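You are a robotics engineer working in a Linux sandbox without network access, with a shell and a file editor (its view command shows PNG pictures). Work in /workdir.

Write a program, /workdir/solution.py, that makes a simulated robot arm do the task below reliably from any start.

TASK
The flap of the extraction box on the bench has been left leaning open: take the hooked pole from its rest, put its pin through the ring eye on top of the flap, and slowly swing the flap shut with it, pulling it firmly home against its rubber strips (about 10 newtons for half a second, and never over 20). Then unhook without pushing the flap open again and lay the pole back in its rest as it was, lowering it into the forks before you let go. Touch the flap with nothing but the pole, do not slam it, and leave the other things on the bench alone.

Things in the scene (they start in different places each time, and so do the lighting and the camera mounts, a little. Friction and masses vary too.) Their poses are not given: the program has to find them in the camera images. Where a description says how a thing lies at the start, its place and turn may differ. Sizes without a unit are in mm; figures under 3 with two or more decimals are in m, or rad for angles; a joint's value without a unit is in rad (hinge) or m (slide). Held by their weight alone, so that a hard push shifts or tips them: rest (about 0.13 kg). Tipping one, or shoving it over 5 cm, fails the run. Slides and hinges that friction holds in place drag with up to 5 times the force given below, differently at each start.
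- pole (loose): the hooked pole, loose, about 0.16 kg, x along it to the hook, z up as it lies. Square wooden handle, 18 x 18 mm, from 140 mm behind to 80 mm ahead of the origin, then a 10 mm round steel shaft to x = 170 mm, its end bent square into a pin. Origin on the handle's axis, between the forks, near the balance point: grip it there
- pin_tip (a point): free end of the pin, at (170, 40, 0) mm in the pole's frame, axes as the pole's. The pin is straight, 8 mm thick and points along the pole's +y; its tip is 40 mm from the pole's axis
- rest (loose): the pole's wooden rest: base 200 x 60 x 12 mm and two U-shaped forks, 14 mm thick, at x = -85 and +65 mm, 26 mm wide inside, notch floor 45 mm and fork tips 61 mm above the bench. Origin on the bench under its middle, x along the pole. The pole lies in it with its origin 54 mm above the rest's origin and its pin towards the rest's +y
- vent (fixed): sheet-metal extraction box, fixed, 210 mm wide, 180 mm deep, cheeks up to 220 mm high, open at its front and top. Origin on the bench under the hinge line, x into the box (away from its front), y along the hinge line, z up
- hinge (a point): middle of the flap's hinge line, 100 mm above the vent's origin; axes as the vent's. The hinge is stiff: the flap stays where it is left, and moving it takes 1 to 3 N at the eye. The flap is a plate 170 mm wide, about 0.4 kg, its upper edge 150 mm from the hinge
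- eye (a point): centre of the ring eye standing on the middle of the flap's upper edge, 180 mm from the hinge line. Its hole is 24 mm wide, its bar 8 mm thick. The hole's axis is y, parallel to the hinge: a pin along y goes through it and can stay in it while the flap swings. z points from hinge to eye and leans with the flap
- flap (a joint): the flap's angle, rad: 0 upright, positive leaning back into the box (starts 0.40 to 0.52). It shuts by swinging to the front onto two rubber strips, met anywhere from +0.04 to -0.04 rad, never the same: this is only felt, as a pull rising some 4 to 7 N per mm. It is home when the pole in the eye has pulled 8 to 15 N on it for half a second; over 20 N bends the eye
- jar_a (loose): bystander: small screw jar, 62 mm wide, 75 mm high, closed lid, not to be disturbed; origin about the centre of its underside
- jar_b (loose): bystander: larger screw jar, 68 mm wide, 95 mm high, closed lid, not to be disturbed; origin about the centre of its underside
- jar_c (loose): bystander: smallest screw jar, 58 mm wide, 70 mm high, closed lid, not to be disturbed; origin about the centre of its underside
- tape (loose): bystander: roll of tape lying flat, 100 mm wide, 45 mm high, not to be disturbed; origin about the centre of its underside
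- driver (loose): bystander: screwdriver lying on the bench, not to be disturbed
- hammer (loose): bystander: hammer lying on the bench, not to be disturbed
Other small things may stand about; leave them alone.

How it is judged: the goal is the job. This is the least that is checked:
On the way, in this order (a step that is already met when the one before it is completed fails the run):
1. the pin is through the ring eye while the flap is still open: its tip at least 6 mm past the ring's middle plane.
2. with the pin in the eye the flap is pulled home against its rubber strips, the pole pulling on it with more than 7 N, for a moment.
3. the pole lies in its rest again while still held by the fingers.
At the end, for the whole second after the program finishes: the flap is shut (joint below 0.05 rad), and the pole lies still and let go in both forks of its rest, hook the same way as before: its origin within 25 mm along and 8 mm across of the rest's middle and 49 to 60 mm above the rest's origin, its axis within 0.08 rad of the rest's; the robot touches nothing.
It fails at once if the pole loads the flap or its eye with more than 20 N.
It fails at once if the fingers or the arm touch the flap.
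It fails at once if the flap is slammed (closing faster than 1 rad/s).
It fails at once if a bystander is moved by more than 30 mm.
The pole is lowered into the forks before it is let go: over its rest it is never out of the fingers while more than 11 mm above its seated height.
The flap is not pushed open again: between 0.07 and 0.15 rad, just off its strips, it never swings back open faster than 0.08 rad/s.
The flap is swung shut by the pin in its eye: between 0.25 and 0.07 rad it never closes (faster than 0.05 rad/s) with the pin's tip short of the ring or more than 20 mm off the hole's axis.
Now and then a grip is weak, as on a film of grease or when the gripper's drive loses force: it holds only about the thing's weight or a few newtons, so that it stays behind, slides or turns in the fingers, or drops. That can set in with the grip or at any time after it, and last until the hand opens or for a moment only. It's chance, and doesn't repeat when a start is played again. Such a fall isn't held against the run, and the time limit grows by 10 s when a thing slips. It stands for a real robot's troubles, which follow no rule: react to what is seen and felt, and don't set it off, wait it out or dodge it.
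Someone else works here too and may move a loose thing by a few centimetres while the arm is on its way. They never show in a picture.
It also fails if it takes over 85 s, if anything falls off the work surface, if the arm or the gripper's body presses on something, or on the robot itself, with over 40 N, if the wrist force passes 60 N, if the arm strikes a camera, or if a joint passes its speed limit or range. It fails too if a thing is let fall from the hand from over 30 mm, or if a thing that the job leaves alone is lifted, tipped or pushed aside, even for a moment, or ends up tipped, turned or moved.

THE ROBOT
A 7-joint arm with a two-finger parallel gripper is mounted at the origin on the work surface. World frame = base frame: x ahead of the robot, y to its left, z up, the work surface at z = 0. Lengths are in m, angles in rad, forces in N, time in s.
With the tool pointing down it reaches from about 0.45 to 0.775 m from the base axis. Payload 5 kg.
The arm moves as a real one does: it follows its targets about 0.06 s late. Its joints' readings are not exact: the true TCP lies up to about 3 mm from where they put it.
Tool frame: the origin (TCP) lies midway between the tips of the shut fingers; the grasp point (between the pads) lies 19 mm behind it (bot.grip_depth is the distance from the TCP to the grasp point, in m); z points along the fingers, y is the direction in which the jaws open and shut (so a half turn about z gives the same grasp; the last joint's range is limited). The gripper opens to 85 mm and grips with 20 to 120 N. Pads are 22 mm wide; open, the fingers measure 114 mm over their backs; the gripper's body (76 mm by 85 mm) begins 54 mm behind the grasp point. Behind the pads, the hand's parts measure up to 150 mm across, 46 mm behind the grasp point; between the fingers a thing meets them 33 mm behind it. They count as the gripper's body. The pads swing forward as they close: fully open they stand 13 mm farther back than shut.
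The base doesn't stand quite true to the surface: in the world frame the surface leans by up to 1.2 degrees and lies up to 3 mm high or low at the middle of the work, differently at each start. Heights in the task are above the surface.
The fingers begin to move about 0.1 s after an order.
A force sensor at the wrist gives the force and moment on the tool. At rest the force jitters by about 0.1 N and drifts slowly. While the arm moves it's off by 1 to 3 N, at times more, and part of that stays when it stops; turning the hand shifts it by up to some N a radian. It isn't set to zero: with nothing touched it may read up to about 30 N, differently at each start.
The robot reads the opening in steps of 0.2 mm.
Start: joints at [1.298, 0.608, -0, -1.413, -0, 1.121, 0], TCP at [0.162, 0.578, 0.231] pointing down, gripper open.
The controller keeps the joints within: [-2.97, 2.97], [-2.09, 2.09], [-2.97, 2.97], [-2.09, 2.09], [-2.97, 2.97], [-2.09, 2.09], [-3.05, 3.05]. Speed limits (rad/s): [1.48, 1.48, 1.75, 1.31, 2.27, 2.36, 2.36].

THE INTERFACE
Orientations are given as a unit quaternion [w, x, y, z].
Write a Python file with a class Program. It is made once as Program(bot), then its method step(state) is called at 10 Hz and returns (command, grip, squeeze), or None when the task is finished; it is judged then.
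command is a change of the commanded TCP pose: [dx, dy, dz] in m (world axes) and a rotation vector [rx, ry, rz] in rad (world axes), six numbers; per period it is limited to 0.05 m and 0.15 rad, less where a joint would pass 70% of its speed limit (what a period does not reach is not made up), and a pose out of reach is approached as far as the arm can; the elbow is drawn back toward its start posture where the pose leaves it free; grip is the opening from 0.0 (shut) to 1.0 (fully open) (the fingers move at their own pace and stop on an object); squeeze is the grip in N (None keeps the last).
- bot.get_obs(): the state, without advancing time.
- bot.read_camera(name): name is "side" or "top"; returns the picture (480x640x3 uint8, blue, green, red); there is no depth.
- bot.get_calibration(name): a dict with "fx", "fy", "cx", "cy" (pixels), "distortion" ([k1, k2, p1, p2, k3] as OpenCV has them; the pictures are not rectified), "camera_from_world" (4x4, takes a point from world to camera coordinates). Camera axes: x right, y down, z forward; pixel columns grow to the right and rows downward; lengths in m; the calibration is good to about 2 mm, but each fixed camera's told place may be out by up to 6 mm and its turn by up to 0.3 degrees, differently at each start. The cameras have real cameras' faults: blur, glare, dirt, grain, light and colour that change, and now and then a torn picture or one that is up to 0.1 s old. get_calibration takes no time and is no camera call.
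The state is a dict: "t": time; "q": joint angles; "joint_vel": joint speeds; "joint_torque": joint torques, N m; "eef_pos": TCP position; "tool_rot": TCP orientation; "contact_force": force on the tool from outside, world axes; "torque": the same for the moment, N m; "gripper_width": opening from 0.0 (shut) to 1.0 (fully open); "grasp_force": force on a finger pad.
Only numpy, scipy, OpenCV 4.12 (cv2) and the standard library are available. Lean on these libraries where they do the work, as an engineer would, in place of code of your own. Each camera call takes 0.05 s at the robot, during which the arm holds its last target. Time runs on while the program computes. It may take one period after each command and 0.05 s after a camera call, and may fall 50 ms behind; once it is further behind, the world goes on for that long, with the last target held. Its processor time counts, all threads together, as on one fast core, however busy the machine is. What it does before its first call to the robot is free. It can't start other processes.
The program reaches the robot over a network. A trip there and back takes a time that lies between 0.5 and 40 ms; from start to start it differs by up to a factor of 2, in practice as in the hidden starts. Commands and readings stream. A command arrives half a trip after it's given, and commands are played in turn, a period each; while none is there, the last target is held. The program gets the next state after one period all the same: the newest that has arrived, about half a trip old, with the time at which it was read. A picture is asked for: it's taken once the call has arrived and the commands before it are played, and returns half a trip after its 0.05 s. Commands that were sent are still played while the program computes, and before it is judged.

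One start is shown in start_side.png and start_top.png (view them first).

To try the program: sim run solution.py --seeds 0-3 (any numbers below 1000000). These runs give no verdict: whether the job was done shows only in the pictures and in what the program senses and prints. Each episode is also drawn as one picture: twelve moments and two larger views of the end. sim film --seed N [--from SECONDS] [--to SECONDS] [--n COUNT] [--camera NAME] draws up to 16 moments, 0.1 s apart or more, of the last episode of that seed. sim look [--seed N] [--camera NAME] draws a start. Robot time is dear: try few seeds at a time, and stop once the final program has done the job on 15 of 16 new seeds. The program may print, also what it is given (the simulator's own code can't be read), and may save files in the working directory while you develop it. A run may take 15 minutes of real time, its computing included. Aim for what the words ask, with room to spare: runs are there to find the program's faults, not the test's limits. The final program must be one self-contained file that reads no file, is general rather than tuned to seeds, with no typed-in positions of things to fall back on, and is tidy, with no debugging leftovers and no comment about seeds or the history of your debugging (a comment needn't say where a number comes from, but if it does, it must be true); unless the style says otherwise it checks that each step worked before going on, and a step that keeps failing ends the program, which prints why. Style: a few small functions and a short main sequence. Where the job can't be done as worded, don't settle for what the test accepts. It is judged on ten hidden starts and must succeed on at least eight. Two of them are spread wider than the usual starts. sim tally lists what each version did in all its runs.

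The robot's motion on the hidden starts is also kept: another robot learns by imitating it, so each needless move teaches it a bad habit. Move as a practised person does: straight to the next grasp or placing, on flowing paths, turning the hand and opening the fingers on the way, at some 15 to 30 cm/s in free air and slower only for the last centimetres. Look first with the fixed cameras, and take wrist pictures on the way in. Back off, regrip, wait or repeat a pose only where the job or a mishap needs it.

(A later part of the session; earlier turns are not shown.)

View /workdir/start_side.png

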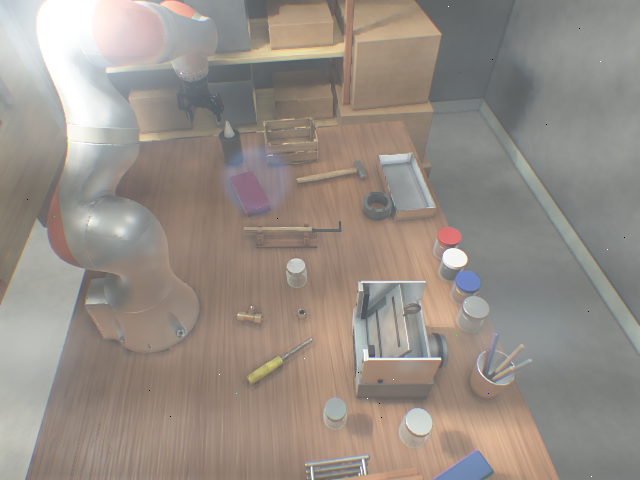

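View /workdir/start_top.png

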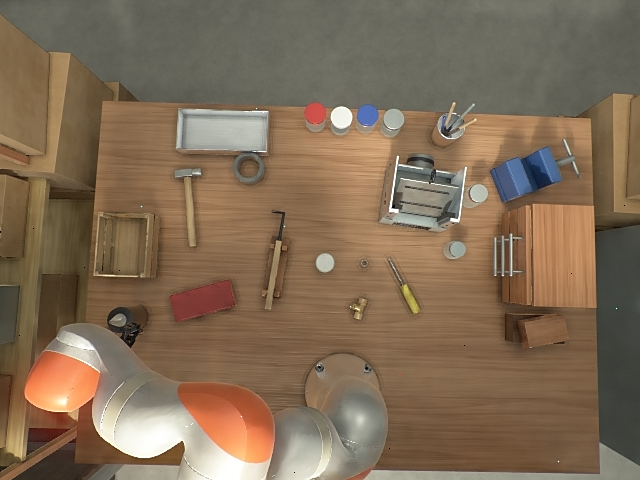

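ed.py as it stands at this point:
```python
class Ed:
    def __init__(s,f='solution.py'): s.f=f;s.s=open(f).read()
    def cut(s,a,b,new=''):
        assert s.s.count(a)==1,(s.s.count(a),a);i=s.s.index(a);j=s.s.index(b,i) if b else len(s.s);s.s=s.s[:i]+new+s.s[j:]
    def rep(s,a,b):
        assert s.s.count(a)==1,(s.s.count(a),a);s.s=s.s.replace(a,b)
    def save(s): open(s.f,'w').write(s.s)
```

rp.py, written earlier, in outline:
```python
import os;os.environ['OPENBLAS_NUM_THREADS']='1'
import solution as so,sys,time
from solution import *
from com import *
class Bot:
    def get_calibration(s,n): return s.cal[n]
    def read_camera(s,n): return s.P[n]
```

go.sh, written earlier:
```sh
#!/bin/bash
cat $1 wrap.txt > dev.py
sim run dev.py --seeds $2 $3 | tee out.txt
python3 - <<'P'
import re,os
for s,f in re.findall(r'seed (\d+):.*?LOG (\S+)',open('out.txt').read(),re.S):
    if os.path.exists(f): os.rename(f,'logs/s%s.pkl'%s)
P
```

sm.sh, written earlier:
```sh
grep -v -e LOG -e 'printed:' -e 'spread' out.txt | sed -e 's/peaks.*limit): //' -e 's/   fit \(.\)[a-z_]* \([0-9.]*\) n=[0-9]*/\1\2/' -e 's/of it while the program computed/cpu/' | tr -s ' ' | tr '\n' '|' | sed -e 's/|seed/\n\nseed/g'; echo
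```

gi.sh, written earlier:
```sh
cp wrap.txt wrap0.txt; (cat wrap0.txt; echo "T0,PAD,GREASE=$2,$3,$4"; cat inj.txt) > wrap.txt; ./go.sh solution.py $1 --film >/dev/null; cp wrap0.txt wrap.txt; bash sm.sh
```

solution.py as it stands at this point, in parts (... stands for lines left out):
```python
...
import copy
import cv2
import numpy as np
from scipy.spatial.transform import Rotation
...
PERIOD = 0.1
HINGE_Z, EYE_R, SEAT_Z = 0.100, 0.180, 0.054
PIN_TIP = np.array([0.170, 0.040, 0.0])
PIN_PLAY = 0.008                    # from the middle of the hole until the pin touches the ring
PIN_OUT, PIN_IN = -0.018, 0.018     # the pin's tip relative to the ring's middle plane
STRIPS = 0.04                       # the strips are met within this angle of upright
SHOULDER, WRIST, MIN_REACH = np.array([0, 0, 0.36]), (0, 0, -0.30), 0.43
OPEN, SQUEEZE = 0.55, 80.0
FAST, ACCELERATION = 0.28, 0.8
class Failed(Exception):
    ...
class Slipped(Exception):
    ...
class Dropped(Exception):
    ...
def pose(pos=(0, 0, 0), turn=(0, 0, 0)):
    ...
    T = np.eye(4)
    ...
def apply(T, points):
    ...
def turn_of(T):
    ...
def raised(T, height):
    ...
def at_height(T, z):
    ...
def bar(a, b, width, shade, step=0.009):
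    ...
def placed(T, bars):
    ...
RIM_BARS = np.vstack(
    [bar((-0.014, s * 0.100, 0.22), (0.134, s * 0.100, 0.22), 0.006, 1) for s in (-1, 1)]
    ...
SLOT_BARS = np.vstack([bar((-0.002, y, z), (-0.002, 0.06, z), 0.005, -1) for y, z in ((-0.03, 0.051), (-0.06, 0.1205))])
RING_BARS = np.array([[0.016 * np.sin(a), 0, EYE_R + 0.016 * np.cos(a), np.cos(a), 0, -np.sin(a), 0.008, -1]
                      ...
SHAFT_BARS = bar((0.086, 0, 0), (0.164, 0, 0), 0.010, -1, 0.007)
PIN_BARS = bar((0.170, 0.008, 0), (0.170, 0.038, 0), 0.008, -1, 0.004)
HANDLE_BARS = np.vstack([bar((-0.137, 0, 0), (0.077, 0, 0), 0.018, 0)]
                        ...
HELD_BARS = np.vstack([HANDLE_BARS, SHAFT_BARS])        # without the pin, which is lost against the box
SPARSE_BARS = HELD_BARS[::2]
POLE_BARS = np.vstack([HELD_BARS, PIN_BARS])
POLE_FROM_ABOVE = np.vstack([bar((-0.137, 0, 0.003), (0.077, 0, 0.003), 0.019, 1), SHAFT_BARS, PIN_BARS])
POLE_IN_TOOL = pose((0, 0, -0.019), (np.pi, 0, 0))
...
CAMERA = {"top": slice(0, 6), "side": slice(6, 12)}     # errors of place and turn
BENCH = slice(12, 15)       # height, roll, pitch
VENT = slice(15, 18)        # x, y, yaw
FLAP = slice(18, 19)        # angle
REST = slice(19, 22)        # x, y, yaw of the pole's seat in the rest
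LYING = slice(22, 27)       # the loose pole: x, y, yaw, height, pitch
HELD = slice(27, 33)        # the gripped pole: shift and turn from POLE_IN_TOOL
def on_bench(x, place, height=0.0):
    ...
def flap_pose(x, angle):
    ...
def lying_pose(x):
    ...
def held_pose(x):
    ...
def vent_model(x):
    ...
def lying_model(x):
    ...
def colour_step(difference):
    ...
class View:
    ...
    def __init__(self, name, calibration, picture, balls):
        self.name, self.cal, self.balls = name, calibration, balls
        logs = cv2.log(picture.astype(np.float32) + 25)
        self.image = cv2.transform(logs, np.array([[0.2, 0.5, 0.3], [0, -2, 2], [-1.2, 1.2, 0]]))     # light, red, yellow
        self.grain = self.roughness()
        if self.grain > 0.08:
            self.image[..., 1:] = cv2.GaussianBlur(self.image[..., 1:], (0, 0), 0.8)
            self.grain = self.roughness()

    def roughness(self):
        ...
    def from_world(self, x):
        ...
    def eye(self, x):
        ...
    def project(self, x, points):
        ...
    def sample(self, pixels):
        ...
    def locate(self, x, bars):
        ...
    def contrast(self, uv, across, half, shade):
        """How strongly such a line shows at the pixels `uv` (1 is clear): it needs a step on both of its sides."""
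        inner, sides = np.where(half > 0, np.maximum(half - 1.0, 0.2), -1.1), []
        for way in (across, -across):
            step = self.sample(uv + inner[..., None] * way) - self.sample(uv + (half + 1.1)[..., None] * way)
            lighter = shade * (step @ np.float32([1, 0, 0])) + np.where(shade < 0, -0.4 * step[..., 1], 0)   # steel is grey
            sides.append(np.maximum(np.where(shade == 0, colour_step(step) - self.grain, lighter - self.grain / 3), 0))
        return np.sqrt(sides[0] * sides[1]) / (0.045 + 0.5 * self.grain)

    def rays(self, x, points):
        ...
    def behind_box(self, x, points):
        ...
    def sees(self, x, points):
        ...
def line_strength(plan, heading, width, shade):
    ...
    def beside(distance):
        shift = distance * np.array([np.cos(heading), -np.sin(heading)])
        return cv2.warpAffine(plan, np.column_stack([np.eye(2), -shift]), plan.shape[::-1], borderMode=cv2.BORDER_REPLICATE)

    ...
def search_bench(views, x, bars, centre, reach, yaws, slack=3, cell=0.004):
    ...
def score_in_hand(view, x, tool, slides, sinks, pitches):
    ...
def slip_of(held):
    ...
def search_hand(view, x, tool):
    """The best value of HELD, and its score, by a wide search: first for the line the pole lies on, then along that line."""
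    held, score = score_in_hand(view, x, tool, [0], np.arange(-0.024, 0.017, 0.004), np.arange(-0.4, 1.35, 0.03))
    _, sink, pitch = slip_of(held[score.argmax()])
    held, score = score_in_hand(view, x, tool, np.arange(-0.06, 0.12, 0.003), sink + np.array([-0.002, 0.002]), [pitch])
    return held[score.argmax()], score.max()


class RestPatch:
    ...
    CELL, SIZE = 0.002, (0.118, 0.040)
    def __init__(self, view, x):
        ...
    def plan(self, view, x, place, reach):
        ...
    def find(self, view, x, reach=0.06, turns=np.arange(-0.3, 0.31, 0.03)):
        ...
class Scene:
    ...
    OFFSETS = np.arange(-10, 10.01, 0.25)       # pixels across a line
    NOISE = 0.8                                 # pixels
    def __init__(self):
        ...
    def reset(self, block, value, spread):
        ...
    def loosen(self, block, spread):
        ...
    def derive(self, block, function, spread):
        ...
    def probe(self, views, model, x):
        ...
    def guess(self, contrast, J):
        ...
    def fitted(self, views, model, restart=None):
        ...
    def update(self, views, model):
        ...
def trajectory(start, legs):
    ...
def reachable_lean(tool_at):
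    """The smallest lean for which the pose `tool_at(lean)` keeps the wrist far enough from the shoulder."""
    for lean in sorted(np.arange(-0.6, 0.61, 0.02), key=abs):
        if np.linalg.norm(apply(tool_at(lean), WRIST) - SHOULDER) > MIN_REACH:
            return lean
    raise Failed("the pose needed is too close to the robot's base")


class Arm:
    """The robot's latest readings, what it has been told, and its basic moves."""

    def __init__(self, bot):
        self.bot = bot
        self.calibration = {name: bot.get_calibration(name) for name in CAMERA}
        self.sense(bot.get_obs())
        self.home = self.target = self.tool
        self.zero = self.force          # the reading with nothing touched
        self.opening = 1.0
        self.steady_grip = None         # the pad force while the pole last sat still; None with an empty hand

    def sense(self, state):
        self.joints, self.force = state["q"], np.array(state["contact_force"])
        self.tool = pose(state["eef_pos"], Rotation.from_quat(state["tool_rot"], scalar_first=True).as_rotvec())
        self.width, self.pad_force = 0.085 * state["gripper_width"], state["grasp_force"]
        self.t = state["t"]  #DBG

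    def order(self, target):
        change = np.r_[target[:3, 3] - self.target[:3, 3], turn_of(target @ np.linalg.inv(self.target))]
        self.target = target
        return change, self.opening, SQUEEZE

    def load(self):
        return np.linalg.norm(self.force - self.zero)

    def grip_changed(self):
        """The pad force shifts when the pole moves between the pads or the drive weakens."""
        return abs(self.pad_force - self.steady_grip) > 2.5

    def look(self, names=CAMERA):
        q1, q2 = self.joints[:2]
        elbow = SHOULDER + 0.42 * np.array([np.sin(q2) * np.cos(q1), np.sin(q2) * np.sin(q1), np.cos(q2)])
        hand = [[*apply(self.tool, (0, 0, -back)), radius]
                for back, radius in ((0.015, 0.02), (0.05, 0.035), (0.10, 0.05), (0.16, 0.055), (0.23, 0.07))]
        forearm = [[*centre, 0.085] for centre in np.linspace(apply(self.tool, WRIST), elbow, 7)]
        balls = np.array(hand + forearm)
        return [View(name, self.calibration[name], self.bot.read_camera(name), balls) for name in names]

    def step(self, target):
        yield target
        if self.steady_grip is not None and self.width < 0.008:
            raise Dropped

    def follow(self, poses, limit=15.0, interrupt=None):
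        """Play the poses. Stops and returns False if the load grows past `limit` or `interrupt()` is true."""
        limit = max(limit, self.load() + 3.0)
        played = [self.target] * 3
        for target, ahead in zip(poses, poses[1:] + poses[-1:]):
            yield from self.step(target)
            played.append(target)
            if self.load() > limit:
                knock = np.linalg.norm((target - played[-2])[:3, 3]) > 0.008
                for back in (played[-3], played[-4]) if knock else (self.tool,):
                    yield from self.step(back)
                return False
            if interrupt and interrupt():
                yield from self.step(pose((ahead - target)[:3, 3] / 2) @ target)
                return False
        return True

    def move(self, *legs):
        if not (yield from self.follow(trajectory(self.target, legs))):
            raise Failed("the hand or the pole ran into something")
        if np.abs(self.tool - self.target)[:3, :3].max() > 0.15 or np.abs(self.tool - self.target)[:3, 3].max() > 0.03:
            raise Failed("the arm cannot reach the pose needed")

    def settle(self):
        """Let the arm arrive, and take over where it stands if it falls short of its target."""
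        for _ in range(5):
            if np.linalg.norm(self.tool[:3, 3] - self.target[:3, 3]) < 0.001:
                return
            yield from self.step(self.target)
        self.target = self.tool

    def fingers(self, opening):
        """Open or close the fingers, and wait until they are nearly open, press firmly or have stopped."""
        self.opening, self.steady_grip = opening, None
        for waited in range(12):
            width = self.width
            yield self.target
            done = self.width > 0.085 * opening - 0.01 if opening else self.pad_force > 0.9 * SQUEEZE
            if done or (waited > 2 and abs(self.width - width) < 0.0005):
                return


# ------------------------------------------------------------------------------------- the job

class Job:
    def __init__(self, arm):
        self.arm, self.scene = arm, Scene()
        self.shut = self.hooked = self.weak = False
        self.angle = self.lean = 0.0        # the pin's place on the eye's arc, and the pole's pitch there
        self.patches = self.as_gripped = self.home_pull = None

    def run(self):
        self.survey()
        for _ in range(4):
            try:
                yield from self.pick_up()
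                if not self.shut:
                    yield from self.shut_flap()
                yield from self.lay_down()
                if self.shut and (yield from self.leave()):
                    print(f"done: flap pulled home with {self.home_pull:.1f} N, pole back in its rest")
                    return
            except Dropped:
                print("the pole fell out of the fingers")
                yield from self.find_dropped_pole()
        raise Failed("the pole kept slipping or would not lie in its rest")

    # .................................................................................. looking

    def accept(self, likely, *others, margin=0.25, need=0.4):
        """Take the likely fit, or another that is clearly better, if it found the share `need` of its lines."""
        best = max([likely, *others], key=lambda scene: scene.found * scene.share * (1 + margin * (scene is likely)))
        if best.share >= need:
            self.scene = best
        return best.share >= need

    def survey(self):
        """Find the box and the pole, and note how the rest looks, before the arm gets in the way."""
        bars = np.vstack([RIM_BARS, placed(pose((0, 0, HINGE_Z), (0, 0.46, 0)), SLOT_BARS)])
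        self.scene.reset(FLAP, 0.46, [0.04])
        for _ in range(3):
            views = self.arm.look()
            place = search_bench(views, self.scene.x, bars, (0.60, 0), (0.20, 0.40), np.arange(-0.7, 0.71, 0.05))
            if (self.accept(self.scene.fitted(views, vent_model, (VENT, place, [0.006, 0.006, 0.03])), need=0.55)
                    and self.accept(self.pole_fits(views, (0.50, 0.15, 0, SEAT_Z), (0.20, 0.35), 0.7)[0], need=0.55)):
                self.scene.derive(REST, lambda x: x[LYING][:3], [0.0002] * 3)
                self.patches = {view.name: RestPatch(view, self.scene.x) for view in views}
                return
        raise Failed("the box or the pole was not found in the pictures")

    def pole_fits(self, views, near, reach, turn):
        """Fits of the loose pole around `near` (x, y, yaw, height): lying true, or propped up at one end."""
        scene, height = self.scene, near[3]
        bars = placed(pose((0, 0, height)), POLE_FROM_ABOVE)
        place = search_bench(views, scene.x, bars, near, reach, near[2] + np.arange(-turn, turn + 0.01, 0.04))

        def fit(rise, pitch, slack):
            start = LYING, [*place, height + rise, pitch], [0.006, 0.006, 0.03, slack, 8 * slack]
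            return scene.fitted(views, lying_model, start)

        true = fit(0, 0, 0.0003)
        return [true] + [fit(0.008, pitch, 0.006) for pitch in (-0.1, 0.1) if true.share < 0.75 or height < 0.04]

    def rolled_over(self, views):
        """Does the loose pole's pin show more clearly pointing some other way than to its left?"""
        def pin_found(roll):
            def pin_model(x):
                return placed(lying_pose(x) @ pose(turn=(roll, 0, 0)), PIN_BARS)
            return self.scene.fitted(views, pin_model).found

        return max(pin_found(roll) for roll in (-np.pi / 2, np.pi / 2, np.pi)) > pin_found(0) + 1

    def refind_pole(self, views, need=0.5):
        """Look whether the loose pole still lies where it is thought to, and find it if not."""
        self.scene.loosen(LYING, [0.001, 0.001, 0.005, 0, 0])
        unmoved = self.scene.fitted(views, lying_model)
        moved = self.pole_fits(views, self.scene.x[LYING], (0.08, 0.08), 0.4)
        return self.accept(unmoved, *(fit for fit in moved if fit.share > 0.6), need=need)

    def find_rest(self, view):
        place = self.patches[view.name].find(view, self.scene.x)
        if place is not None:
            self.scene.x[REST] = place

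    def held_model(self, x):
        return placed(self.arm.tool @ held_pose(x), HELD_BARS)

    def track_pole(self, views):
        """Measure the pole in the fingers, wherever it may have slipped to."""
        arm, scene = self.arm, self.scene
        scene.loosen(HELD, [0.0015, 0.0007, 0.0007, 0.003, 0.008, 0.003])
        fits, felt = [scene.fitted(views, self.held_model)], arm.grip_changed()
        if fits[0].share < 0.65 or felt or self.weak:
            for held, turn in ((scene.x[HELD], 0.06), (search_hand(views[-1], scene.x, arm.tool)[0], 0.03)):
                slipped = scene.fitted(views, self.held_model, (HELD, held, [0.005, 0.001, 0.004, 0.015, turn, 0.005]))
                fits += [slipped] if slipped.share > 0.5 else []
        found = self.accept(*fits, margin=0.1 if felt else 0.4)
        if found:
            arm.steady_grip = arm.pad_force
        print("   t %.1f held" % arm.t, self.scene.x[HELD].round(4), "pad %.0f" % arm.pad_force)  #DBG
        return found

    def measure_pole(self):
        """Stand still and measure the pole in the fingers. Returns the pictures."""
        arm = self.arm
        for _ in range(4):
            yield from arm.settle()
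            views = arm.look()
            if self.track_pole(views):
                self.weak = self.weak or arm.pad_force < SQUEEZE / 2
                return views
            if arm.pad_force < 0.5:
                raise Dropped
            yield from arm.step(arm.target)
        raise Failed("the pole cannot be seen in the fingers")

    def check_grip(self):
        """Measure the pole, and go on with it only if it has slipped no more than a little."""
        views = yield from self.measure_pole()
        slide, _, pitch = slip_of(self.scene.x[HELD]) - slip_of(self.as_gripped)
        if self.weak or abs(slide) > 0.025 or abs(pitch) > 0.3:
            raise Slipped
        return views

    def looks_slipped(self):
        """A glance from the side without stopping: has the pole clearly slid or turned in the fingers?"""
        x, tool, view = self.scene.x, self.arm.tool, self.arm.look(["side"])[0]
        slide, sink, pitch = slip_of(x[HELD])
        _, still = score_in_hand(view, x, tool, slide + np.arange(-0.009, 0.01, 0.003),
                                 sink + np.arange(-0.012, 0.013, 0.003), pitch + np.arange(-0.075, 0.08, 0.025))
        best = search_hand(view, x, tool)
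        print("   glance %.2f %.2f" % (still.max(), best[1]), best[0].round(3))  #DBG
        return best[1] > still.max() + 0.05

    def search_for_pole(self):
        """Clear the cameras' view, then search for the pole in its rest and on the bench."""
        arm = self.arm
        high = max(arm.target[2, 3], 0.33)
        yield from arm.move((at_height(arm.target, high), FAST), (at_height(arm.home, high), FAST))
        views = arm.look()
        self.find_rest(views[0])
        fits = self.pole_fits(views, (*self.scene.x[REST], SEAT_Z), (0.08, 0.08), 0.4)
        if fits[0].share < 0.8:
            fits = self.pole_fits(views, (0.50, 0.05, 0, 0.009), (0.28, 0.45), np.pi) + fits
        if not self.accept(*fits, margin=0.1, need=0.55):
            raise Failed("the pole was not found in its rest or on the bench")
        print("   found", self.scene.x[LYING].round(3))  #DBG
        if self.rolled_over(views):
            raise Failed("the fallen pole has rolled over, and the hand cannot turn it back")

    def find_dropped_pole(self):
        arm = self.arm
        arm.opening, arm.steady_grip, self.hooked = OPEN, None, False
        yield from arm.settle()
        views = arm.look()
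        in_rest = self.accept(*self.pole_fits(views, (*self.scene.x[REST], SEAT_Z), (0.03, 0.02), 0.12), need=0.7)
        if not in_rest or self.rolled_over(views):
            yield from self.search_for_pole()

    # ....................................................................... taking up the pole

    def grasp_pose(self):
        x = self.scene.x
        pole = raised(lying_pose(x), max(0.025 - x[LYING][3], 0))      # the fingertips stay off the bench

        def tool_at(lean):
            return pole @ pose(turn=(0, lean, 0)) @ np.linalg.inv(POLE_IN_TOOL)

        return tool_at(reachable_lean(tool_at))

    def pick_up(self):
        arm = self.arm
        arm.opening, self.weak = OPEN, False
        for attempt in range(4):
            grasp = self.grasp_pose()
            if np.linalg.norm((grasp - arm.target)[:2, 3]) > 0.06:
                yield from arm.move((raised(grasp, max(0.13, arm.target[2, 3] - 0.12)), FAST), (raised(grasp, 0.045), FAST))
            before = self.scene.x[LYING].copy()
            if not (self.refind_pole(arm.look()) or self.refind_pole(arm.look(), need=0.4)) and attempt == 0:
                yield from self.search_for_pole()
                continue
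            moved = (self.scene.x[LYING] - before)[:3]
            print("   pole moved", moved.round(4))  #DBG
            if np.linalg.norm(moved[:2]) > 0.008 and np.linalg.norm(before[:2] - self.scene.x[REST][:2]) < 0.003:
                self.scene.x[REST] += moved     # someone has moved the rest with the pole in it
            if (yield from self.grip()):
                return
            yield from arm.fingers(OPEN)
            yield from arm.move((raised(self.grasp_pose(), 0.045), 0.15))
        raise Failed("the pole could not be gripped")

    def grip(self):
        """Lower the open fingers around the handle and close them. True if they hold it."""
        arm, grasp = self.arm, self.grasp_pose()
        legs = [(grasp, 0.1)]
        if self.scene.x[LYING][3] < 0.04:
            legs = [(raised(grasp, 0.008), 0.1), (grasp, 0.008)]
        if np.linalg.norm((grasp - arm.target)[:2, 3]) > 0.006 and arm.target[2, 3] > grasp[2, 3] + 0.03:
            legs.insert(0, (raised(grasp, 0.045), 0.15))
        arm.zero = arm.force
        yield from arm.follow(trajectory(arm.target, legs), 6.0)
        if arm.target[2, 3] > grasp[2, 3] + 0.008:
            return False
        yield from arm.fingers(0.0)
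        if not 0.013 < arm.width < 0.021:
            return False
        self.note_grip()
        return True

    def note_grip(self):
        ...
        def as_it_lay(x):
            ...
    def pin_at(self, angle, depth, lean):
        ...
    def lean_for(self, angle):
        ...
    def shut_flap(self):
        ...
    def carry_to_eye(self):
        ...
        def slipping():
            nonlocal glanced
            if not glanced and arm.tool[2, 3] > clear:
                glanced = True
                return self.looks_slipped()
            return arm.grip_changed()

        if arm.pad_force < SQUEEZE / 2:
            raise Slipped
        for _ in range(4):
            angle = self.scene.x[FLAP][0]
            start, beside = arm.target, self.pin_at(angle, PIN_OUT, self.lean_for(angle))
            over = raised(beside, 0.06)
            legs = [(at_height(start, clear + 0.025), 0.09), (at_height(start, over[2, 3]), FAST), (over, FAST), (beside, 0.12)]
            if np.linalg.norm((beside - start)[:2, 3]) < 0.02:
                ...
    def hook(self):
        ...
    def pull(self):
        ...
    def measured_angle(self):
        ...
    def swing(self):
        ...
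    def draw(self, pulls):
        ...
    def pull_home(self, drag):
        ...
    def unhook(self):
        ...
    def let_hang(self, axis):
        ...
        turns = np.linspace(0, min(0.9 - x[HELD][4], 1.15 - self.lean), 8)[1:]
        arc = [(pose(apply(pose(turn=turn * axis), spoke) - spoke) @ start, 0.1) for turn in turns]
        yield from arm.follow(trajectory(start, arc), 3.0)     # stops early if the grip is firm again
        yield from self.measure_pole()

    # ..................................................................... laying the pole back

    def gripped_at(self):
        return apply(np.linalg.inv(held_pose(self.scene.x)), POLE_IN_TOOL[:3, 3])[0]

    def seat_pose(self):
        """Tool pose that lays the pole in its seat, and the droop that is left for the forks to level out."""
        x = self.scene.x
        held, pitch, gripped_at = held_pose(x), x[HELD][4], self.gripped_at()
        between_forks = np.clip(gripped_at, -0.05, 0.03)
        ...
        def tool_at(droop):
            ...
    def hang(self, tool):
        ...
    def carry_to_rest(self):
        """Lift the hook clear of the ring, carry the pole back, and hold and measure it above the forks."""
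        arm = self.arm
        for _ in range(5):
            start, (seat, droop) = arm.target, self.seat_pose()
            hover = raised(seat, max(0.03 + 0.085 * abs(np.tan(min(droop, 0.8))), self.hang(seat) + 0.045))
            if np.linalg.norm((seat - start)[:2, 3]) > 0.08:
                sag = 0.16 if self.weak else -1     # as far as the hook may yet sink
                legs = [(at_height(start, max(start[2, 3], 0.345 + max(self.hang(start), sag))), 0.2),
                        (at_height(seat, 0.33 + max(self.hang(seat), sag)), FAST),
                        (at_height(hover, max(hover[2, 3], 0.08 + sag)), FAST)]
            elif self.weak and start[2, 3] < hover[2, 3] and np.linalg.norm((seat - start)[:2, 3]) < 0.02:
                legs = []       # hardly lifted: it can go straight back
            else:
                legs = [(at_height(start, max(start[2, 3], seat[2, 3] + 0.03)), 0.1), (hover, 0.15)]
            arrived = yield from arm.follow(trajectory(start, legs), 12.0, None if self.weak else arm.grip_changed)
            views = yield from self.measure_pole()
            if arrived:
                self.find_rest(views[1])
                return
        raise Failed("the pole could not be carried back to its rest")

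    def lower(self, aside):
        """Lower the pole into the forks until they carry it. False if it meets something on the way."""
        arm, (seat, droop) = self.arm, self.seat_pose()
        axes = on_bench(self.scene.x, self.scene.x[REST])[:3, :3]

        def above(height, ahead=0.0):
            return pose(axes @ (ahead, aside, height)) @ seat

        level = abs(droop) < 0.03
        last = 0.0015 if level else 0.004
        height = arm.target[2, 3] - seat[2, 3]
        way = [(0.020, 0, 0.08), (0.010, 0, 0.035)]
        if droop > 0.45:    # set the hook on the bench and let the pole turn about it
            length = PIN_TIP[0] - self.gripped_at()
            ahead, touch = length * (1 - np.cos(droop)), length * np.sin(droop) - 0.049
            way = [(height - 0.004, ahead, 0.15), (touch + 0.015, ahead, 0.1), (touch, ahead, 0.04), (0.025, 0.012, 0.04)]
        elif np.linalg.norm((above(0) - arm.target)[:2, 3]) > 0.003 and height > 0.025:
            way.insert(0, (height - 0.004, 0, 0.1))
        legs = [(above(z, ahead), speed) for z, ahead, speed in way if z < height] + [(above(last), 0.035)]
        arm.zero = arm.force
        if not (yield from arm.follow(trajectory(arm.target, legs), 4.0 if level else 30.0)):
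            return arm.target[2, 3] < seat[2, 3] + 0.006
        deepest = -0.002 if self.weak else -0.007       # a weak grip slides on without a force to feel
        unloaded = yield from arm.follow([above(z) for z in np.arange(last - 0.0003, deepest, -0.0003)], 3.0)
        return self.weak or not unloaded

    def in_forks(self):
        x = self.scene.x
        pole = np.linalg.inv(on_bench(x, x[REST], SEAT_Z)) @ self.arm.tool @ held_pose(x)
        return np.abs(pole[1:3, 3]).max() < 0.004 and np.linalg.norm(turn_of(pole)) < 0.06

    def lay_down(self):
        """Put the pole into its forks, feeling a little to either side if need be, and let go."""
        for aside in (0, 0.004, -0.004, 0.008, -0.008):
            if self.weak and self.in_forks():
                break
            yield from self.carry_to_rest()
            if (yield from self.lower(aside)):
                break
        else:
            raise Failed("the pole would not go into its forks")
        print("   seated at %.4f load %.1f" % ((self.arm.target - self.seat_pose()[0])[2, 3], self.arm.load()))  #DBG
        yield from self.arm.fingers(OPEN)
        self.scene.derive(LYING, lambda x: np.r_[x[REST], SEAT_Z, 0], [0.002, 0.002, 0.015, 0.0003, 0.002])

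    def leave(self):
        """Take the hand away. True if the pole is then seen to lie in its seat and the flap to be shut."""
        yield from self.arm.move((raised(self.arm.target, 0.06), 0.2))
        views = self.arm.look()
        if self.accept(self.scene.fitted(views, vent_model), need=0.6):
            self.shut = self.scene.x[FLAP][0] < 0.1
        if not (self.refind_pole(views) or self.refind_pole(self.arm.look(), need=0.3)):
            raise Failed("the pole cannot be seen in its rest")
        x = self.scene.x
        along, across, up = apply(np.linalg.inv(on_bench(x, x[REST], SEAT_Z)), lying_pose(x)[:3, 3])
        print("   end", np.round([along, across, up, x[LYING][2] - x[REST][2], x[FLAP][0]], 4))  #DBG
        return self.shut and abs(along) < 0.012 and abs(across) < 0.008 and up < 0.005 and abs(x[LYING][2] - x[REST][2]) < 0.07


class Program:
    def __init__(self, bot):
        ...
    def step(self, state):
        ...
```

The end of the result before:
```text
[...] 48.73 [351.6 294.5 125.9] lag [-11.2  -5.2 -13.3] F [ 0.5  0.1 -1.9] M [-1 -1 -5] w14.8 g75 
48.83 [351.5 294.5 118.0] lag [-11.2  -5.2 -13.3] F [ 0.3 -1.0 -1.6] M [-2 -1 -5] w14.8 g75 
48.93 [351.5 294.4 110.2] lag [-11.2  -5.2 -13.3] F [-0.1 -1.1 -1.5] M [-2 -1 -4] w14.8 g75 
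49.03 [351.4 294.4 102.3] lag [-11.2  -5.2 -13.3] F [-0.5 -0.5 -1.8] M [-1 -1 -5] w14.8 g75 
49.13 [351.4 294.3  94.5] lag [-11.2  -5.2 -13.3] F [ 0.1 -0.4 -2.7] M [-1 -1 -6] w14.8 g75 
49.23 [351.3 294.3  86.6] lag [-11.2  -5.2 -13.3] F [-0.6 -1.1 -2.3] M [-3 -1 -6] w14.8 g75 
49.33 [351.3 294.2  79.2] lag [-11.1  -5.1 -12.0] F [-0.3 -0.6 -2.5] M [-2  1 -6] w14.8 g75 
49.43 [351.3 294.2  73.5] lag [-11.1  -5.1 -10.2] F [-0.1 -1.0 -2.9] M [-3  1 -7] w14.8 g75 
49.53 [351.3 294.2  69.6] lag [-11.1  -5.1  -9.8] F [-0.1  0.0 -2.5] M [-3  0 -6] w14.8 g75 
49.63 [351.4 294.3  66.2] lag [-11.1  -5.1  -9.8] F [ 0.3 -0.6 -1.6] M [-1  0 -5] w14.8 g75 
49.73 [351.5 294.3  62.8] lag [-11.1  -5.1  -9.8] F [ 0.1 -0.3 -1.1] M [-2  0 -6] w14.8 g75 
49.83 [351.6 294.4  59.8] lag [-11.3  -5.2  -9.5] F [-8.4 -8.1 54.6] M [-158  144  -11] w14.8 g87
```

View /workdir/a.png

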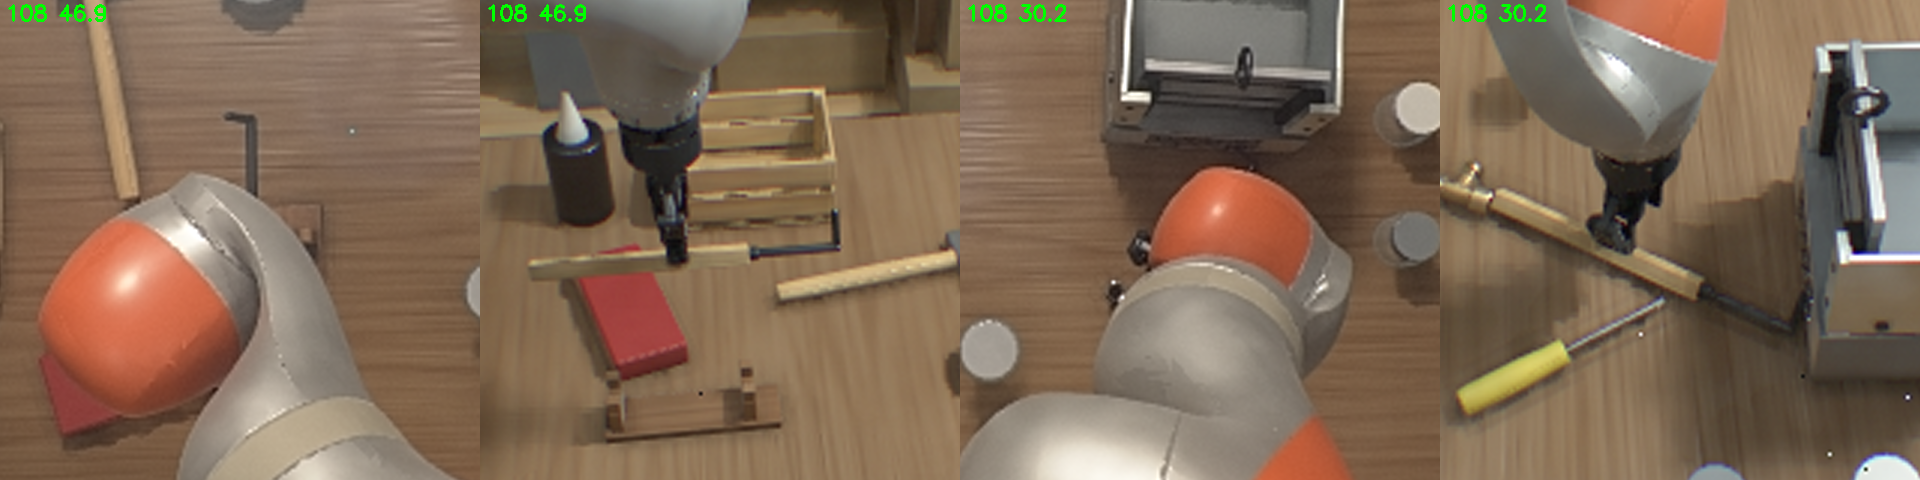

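```bash
cd /workdir; python3 - <<'E'
from ed import Ed
e=Ed()
e.rep('''            return self.scene.fitted(views, pin_model).found

        return max(pin_found(roll) for roll in (-np.pi / 2, np.pi / 2, np.pi)) > pin_found(0) + 1''','''            return self.scene.fitted(views, pin_model).share

        return max(pin_found(roll) for roll in (-np.pi / 2, np.pi / 2, np.pi)) > pin_found(0)''')
e.cut('''        views = arm.look()
        in_rest =''','    # ....................................................................... taking','''        seat = (*self.scene.x[REST], SEAT_Z)
        at_rest = np.linalg.norm(arm.tool[:3, 3] - (*seat[:2], SEAT_Z)) < 0.12
        if not (at_rest and self.accept(*self.pole_fits(arm.look(), seat, (0.03, 0.02), 0.12), need=0.6)):
            yield from self.search_for_pole()

''')
e.rep('''    def find_dropped_pole(self):
''','''    def find_dropped_pole(self):
        """Look for the pole in the forks if the hand is still over them, else everywhere."""
''')
e.rep('''        place = self.patches[view.name].find(view, self.scene.x)
        if place is not None:
            self.scene.x[REST] = place
''','''        """Follow the rest if it has been moved. True if the picture shows it clearly."""
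        place = self.patches[view.name].find(view, self.scene.x)
        if place is not None:
            self.scene.x[REST] = place
        return place is not None
''')
e.rep('''    def track_pole(self, views):''','''    def track_pole(self, views, suspect):''')
e.rep('''        fits, felt = [scene.fitted(views, self.held_model)], arm.grip_changed()
        if fits[0].share < 0.65 or felt or self.weak:''','''        fits, suspect = [scene.fitted(views, self.held_model)], suspect or self.weak or arm.grip_changed()
        if suspect or fits[0].share < 0.7:''')
e.rep('margin=0.1 if felt else 0.4','margin=0.1 if suspect else 0.35')
e.rep('def measure_pole(self):','def measure_pole(self, suspect=False):')
e.rep('self.track_pole(views):','self.track_pole(views, suspect):')
e.rep('def check_grip(self):','def check_grip(self, suspect=True):')
e.rep('''        views = yield from self.measure_pole()
        slide''','''        views = yield from self.measure_pole(suspect)
        slide''')
e.rep('''        for _ in range(4):
            views = yield from self.check_grip()''','''        for attempt in range(4):
            views = yield from self.check_grip(suspect=attempt > 0)''')
e.cut('        legs = [(grasp, 0.1)]','        yield from arm.fingers(0.0)','''        on_the_bench = self.scene.x[LYING][3] < 0.02
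        legs = [(raised(grasp, 0.003 * on_the_bench), 0.1)]
        if np.linalg.norm((grasp - arm.target)[:2, 3]) > 0.006 and arm.target[2, 3] > grasp[2, 3] + 0.03:
            legs.insert(0, (raised(grasp, 0.045), 0.15))
        arm.zero = arm.force
        yield from arm.follow(trajectory(arm.target, legs), 6.0)
        if arm.target[2, 3] > grasp[2, 3] + 0.008:
            return False
        if on_the_bench:    # feel for it, to grip as low as the fingers can close
            yield from arm.follow(trajectory(arm.target, [(raised(grasp, -0.014), 0.004)]), 3.0)
            yield from arm.move((raised(arm.target, 0.004), 0.03))
''')
e.rep('''                self.find_rest(views[1])
                return
''','''                return self.find_rest(views[1])
''')
e.rep('''        """Lift the hook clear of the ring, carry the pole back, and hold and measure it above the forks."""''','''        """Lift the hook clear of the ring, carry the pole back and measure it above the forks.

        True if the rest is seen clearly from there.
        """''')
e.cut('    def lower(self, aside)','    def in_forks','''    def way_down(self, height, droop, sure):
        """Waypoints (height, shift ahead, speed) from `height` above the seat until just short of it."""
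        if droop > 0.45:    # set the hook on the bench and let the pole turn about it
            length = PIN_TIP[0] - self.gripped_at()
            ahead, touch = length * (1 - np.cos(droop)), length * np.sin(droop) - 0.049
            way = [(height - 0.004, ahead, 0.15), (touch + 0.015, ahead, 0.1), (touch, ahead, 0.05), (0.025, 0.012, 0.05)]
        elif sure:
            way = [(0.020, 0, 0.08), (0.010, 0, 0.035)]
        else:               # feel the way past the tips of the forks
            way = [(max(height - 0.004, 0.024), 0, 0.1), (0.021, 0, 0.1), (0.013, 0, 0.008)]
        return [point for point in way if point[0] < height] + [(0.0015 if sure else 0.006, 0, 0.035)]

    def lower(self, aside, rest_seen):
        """Lower the pole into the forks until they carry it. False if it meets something on the way."""
        arm, x, (seat, droop) = self.arm, self.scene.x, self.seat_pose()
        axes = on_bench(x, x[REST])[:3, :3]

        def above(height, ahead=0.0):
            return pose(axes @ (ahead, aside, height)) @ seat

        _, sink, pitch = slip_of(x[HELD]) - (0, 0, self.as_gripped[4])
        level, offset = abs(droop) < 0.03, np.linalg.norm((above(0) - arm.target)[:2, 3])
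        sure = rest_seen and level and abs(sink) < 0.004 and abs(pitch) < 0.03 and offset < 0.005 and not aside
        way = self.way_down(arm.target[2, 3] - seat[2, 3], droop, sure)
        arm.zero = arm.force
        legs = [(above(height, ahead), speed) for height, ahead, speed in way]
        if not (yield from arm.follow(trajectory(arm.target, legs), 4.0 if level else 30.0)):
            return arm.target[2, 3] < seat[2, 3] + 0.008
        deepest = -0.002 if self.weak else -0.007       # a weak grip slides on without a force to feel
        creep = np.arange(way[-1][0], deepest, -0.0003 if sure else -0.0005)[1:]
        unloaded = yield from arm.follow([above(height) for height in creep], 3.0)
        return self.weak or not unloaded

''')
e.rep('''            yield from self.carry_to_rest()
            if (yield from self.lower(aside)):''','''            rest_seen = yield from self.carry_to_rest()
            if (yield from self.lower(aside, rest_seen)):''')
e.rep('''        return self.shut and abs(along) < 0.012 and abs(across) < 0.008 and up < 0.005 and abs(x[LYING][2] - x[REST][2]) < 0.07''','''        askew = x[LYING][2] - x[REST][2]
        return self.shut and abs(along) < 0.012 and abs(across) < 0.008 and up < 0.005 and abs(askew) < 0.07''')
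e.rep('''        best = search_hand(view, x, tool)
        print("   glance %.2f %.2f" % (still.max(), best[1]), best[0].round(3))  #DBG
        return best[1] > still.max() + 0.05''','''        return search_hand(view, x, tool)[1] > still.max() + 0.08''')
e.rep('''            legs = [(at_height(start, clear + 0.025), 0.09), (at_height(start, over[2, 3]), FAST), (over, FAST), (beside, 0.12)]''','''            legs = [(at_height(start, clear + 0.025), 0.09), (at_height(start, over[2, 3]), FAST),
                    (over, FAST), (beside, 0.12)]''')
e.rep('''                yield from arm.move((raised(grasp, max(0.13, arm.target[2, 3] - 0.12)), FAST), (raised(grasp, 0.045), FAST))''','''                over = raised(grasp, max(0.13, arm.target[2, 3] - 0.12))
                yield from arm.move((over, FAST), (raised(grasp, 0.045), FAST))''')
e.rep('''        if np.abs(self.tool - self.target)[:3, :3].max() > 0.15 or np.abs(self.tool - self.target)[:3, 3].max() > 0.03:''','''        error = np.abs(self.tool - self.target)
        if error[:3, :3].max() > 0.15 or error[:3, 3].max() > 0.03:''')
e.rep('''    def in_forks(self):
''','''    def in_forks(self):
        """Is the held pole still, or already, down in its seat?"""
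''')
e.rep('''    def pick_up(self):
''','''    def pick_up(self):
        """Go to the pole, look again from just above it, and grip it at its origin."""
''')
e.rep('''    def gripped_at(self):
''','''    def gripped_at(self):
        """Where along the pole the fingers are."""
''')
e.rep('''class Job:
''','''class Job:
    """The steps of the task. `run` is the main sequence."""

''')
e.rep('''        self.shut = self.hooked = self.weak = False
''','''        self.shut = self.hooked = False
        self.weak = False                   # the present grip has shown that it cannot be trusted
''')
e.save()
E
bash gi.sh 109 2.0 0 0; ./go.sh solution.py 14 >/dev/null; bash sm.sh; sed -n '1,/^class Arm/p' solution.py | grep -v DBG | sed -n 1,140p; awk 'length>120{print FILENAME":"NR": "length}' solution.py
```

```text
seed 109: ran (13.44 s, 1.99 s cpu)| {'wrist_N': 12.94, 'joint_speed': 0.45}| v0.92| l0.97| l0.95| l0.95| pole moved [-0.0001 0.0001 -0.0016]| h0.95| h0.21| h0.96| h0.97| t 6.8 held [-0.0019 0.0001 -0.0244 0. 0.0055 -0.0023] pad 16| the pole slipped in the fingers| inj7:15.7;the pole fell out of the fingers| moved [-0.0034 -0.0005 0.012 ]| l0.32| l0.31| l0.34| l0.86| l0.92| l0.91| found [ 0.233 0.104 0.863 0.012 -0.024]| p0.27| p0.44| p0.23| p0.71| stopped: the pose needed is too close to the robot's base

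seed 109 drawn, picture: /workdir/pics/film_58_109.png|1 run|
seed 14: ran (24.68 s, 1.07 s cpu)| {'wrist_N': 25.41, 'joint_speed': 0.41}| v0.90| l0.95| l0.94| l0.94| pole moved [0. 0.0003 0.0002]| h0.93| h0.56| h0.61| h0.72| t 8.8 held [ 0.001 0.0002 0.0004 -0.0001 0.0003 -0.0005] pad 78| v0.87| correction [-0.001 0.0007 -0.0006] 0.455| drag 6.3| moved [ 0.0007 0.0001 -0.0006]| home at 0.003 pull 10.2 t 16.2| h0.91| t 20.5 held [ 0.0008 0.0002 0.0004 -0.0001 0.0016 -0.0015] pad 78| moved [-0.0006 -0.0008 -0.0069]| seated at 0.0001 load 23.1| v0.82| l0.96| l0.95| end [-0.0005 0. -0. -0.0002 0.0136]| done: flap pulled home with 10.2 N, pole back in its rest

seed 14 drawn, picture: /workdir/pics/film_59_14.png|1 run|
"""Shut the extraction box's flap with the hooked pole, then lay the pole back in its rest.

Seeing: each thing is a set of light and dark lines. A coarse search finds it on the bench; a Kalman
filter then fits the lines in both cameras. The filter also holds the cameras' errors and the bench's
lean, so the pin is placed relative to the ring as the cameras see them together.
Moving: every step of the job is a generator that yields one tool pose per control period.
"""
import copy

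import cv2
import numpy as np
from scipy.spatial.transform import Rotation

cv2.setNumThreads(1)

PERIOD = 0.1
HINGE_Z, EYE_R, SEAT_Z = 0.100, 0.180, 0.054
PIN_TIP = np.array([0.170, 0.040, 0.0])
PIN_PLAY = 0.008                    # from the middle of the hole until the pin touches the ring
PIN_OUT, PIN_IN = -0.018, 0.018     # the pin's tip relative to the ring's middle plane
STRIPS = 0.04                       # the strips are met within this angle of upright
SHOULDER, WRIST, MIN_REACH = np.array([0, 0, 0.36]), (0, 0, -0.30), 0.43
OPEN, SQUEEZE = 0.55, 80.0
FAST, ACCELERATION = 0.28, 0.8


class Failed(Exception):
    """The job cannot go on."""


class Slipped(Exception):
    """The pole has moved so far in the fingers that it must be gripped anew."""


class Dropped(Exception):
    """The pole is no longer in the fingers."""


# ------------------------------------------------------------------------------------ geometry

def pose(pos=(0, 0, 0), turn=(0, 0, 0)):
    """4x4 pose from a position and a rotation vector."""
    T = np.eye(4)
    T[:3, :3] = cv2.Rodrigues(np.array(turn, float))[0]
    T[:3, 3] = pos
    return T


def apply(T, points):
    return np.asarray(points, float) @ T[:3, :3].T + T[:3, 3]


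def turn_of(T):
    return Rotation.from_matrix(T[:3, :3]).as_rotvec()


def raised(T, height):
    return pose((0, 0, height)) @ T


def at_height(T, z):
    return raised(T, z - T[2, 3])


def bar(a, b, width, shade, step=0.009):
    """Samples (point, direction, width, shade) along a line.

    Shade 1 is a light line, -1 a dark one, 0 a square bar of any colour or, with no width, an edge.
    """
    a, b = np.array(a, float), np.array(b, float)
    length = np.linalg.norm(b - a)
    n = max(1, round(length / step))
    return np.array([[*(a + (b - a) * (i + 0.5) / n), *(b - a) / length, width, shade] for i in range(n)])


def placed(T, bars):
    return np.hstack([apply(T, bars[:, :3]), bars[:, 3:6] @ T[:3, :3].T, bars[:, 6:]])


# The box's rims and the flap's slots were measured in camera pictures.
RIM_BARS = np.vstack(
    [bar((-0.014, s * 0.100, 0.22), (0.134, s * 0.100, 0.22), 0.006, 1) for s in (-1, 1)]
    + [bar((-0.020, s * 0.077, 0.22), (-0.020, s * 0.095, 0.22), 0.008, 1, 0.005) for s in (-1, 1)]
    + [bar((0.135, -0.050, 0.147), (0.135, 0.085, 0.147), 0.006, 1, 0.014)])
SLOT_BARS = np.vstack([bar((-0.002, y, z), (-0.002, 0.06, z), 0.005, -1) for y, z in ((-0.03, 0.051), (-0.06, 0.1205))])
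RING_BARS = np.array([[0.016 * np.sin(a), 0, EYE_R + 0.016 * np.cos(a), np.cos(a), 0, -np.sin(a), 0.008, -1]
                      for a in np.linspace(0, 2 * np.pi, 20, endpoint=False)])
SHAFT_BARS = bar((0.086, 0, 0), (0.164, 0, 0), 0.010, -1, 0.007)
PIN_BARS = bar((0.170, 0.008, 0), (0.170, 0.038, 0), 0.008, -1, 0.004)
HANDLE_BARS = np.vstack([bar((-0.137, 0, 0), (0.077, 0, 0), 0.018, 0)]
                        + [bar((x, -0.006, 0.009), (x, 0.006, 0.009), 0, 0, 0.004) for x in (-0.14, 0.08)]
                        + [bar((x, -0.009, -0.006), (x, -0.009, 0.006), 0, 0, 0.006) for x in (-0.14, 0.08)])
HELD_BARS = np.vstack([HANDLE_BARS, SHAFT_BARS])        # without the pin, which is lost against the box
SPARSE_BARS = HELD_BARS[::2]
POLE_BARS = np.vstack([HELD_BARS, PIN_BARS])
POLE_FROM_ABOVE = np.vstack([bar((-0.137, 0, 0.003), (0.077, 0, 0.003), 0.019, 1), SHAFT_BARS, PIN_BARS])
POLE_IN_TOOL = pose((0, 0, -0.019), (np.pi, 0, 0))

# Parts of the filter's state vector.
CAMERA = {"top": slice(0, 6), "side": slice(6, 12)}     # errors of place and turn
BENCH = slice(12, 15)       # height, roll, pitch
VENT = slice(15, 18)        # x, y, yaw
FLAP = slice(18, 19)        # angle
REST = slice(19, 22)        # x, y, yaw of the pole's seat in the rest
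LYING = slice(22, 27)       # the loose pole: x, y, yaw, height, pitch
HELD = slice(27, 33)        # the gripped pole: shift and turn from POLE_IN_TOOL


def on_bench(x, place, height=0.0):
    """World pose of a place (x, y, yaw) on the bench, which leans about the middle of the work."""
    lift, roll, pitch = x[BENCH]
    return pose((0.55, 0, lift), (roll, pitch, 0)) @ pose((place[0] - 0.55, place[1], height), (0, 0, place[2]))


def flap_pose(x, angle):
    return on_bench(x, x[VENT], HINGE_Z) @ pose(turn=(0, angle, 0))


def lying_pose(x):
    height, pitch = x[LYING][3:]
    return on_bench(x, x[LYING][:3], height) @ pose(turn=(0, pitch, 0))


def held_pose(x):
    """The pole's pose in the tool frame."""
    return POLE_IN_TOOL @ pose(x[HELD][:3], x[HELD][3:])


def vent_model(x):
    return np.vstack([placed(on_bench(x, x[VENT]), RIM_BARS),
                      placed(flap_pose(x, x[FLAP][0]), np.vstack([SLOT_BARS, RING_BARS]))])


def lying_model(x):
    return placed(lying_pose(x), POLE_BARS)


# -------------------------------------------------------------------------------------- seeing

def colour_step(difference):
solution.py:150: 122
solution.py:193: 124
solution.py:223: 124
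solution.py:284: 125
solution.py:372: 123
solution.py:991: 122
```

```bash
cd /workdir; python3 - <<'E'
from ed import Ed
e=Ed()
e.rep('-0.0003 if sure else -0.0005','-0.0002 if sure else -0.0004')
e.rep('(0.0015 if sure else 0.006','(0.0013 if sure else 0.006')
e.rep('''FAST, ACCELERATION = 0.28, 0.8
''','''FAST, ACCELERATION = 0.28, 0.8
WORK_MIDDLE, WORK_REACH = (0.55, 0.05), (0.27, 0.42)    # the part of the bench that is searched
''')
e.rep('(0.60, 0), (0.20, 0.40)','WORK_MIDDLE, WORK_REACH')
e.rep('''            if (self.accept(self.scene.fitted(views, vent_model, (VENT, place, [0.006, 0.006, 0.03])), need=0.55)
                    and self.accept(self.pole_fits(views, (0.50, 0.15, 0, SEAT_Z), (0.20, 0.35), 0.7)[0], need=0.55)):''','''            if not self.accept(self.scene.fitted(views, vent_model, (VENT, place, [0.006, 0.006, 0.03])), need=0.55):
                continue
            if self.accept(self.pole_fits(views, (*WORK_MIDDLE, 0, SEAT_Z), WORK_REACH, 0.7)[0], need=0.55):''')
e.rep('(0.50, 0.05, 0, 0.009), (0.28, 0.45)','(*WORK_MIDDLE, 0, 0.009), WORK_REACH')
e.rep('''        self.image = cv2.transform(logs, np.array([[0.2, 0.5, 0.3], [0, -2, 2], [-1.2, 1.2, 0]]))     # light, red, yellow''','''        self.image = cv2.transform(logs, np.array([[0.2, 0.5, 0.3], [0, -2, 2], [-1.2, 1.2, 0]]))   # light, red, yellow''')
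e.rep('''            lighter = shade * (step @ np.float32([1, 0, 0])) + np.where(shade < 0, -0.4 * step[..., 1], 0)   # steel is grey''','''            lighter = shade * step[..., 0] - np.where(shade < 0, 0.4 * step[..., 1], 0)    # dark steel is also less red''')
e.rep('''        return cv2.warpAffine(plan, np.column_stack([np.eye(2), -shift]), plan.shape[::-1], borderMode=cv2.BORDER_REPLICATE)''','''        move = np.column_stack([np.eye(2), -shift])
        return cv2.warpAffine(plan, move, plan.shape[::-1], borderMode=cv2.BORDER_REPLICATE)''')
e.rep('''    held, score = score_in_hand(view, x, tool, np.arange(-0.06, 0.12, 0.003), sink + np.array([-0.002, 0.002]), [pitch])''','''    held, score = score_in_hand(view, x, tool, np.arange(-0.06, 0.12, 0.003), [sink - 0.002, sink + 0.002], [pitch])''') if False else None
e.rep('''        self.scene.derive(LYING, lambda x: np.r_[x[REST], SEAT_Z, 0], [0.002, 0.002, 0.015, 0.0003, 0.002])''','''        self.scene.derive(LYING, lambda x: np.r_[x[REST], SEAT_Z, 0], [0.002, 0.002, 0.015, 0.0003, 0.002])''')
e.save()
E
cp solution.py dbg.py; grep -v '#DBG' dbg.py > solution.py; awk 'length>120{print NR": "$0}' solution.py; wc -l solution.py
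cat > t7.py <<'E'
from rp import *
import builtins
print=builtins.print
for s in list(range(20))+[21,22,23,101,102,103,104,105,106,107,108,109]:
  b=Bot()
  if s<20: d=load(s);b.cal=d['cal'];b.P={n:d['img'][n][1] for n in b.cal};st=d['state']
  else: R=log(s);b.cal=R[0][3];b.P={n:im for _,n,im in R[0][2]};st=R[0][0]
  b.get_obs=lambda:st;J=Job(Arm(b));t=time.time();J.survey();x=J.scene.x
  print(s,'%.2f %.2fs'%(J.scene.share,time.time()-t),(x[15:22]*1e3).round().astype(int),end=' | ')
E
python3 t7.py
```

```text
286:     """The best value of HELD, and its score, by a wide search: first for the line the pole lies on, then along that line."""
372:             contrast.append(sum(view.contrast(line + t * along[:, None], across[:, None], half[seen, None], bars[seen, 7:])
984:             way = [(height - 0.004, ahead, 0.15), (touch + 0.015, ahead, 0.1), (touch, ahead, 0.05), (0.025, 0.012, 0.05)]
1058 solution.py
0 0.89 1.28s [ 516  -39 -245  474  431  321  262] | 1 0.95 1.33s [604 -59 226 480 418 198 -23] | 2 0.87 1.37s [ 501  -63 -204  433  474  219   23] | 3 0.91 1.39s [585 -63  42 491 482 202  34] | 4 0.85 1.66s [ 590 -156 -210  503  454  244   36] | 5 0.94 1.45s [ 607   40 -111  414  447  209   32] | 6 0.91 1.41s [ 553  -37  -60  491  533  140 -194] | 7 0.95 1.39s [ 571 -101 -137  498  502  167  -61] | 8 0.97 1.60s [ 553  -20  141  419  500  209 -101] | 9 0.91 1.52s [ 543  -44  138  412  389  253 -201] | 10 0.93 1.72s [ 583 -207 -173  457  394  252  112] | 11 0.94 1.74s [ 495 -190 -234  518  411  154  169] | 12 0.90 1.72s [ 563  -84 -159  508  376  270 -135] | 13 0.90 1.58s [ 542   -6 -122  511  424  274 -168] | 14 0.96 1.43s [ 512 -165  183  456  384  227  159] | 15 0.87 1.60s [ 608  -52 -230  455  417  193  108] | 16 0.96 1.43s [ 495   12  -74  406  500  220 -115] | 17 0.91 1.44s [ 538 -171  -66  493  466  270 -159] | 18 0.90 1.42s [ 589    7 -211  460  401  236  297] | 19 0.93 1.76s [ 517 -116 -216  435  482  205   33] | 21 0.90 1.50s [ 551   43 -206  508  491  205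  342] | 22 0.92 1.45s [ 540 -200   75  415  483  176   55] | 23 0.94 1.61s [ 606  -98 -194  484  490  184 -168] | 101 0.96 1.52s [ 558 -203   47  512  413  203   63] | 102 0.96 1.45s [ 528 -176 -101  512  352  273  234] | 103 0.92 1.53s [489 -30 182 489 418 204  42] | 104 0.95 1.44s [ 585  -21 -186  478  411  224  219] | 105 0.92 1.45s [ 540  -52    1  474  475  223 -103] | 106 0.93 1.48s [540 -70 -18 440 423 330 329] | 107 0.94 1.42s [ 605 -101  117  433  442  180 -177] | 108 0.93 1.41s [ 607 -157  -76  457  346  293   23] | 109 0.97 1.44s [499 -18 -85 467 387 263 165] |
```

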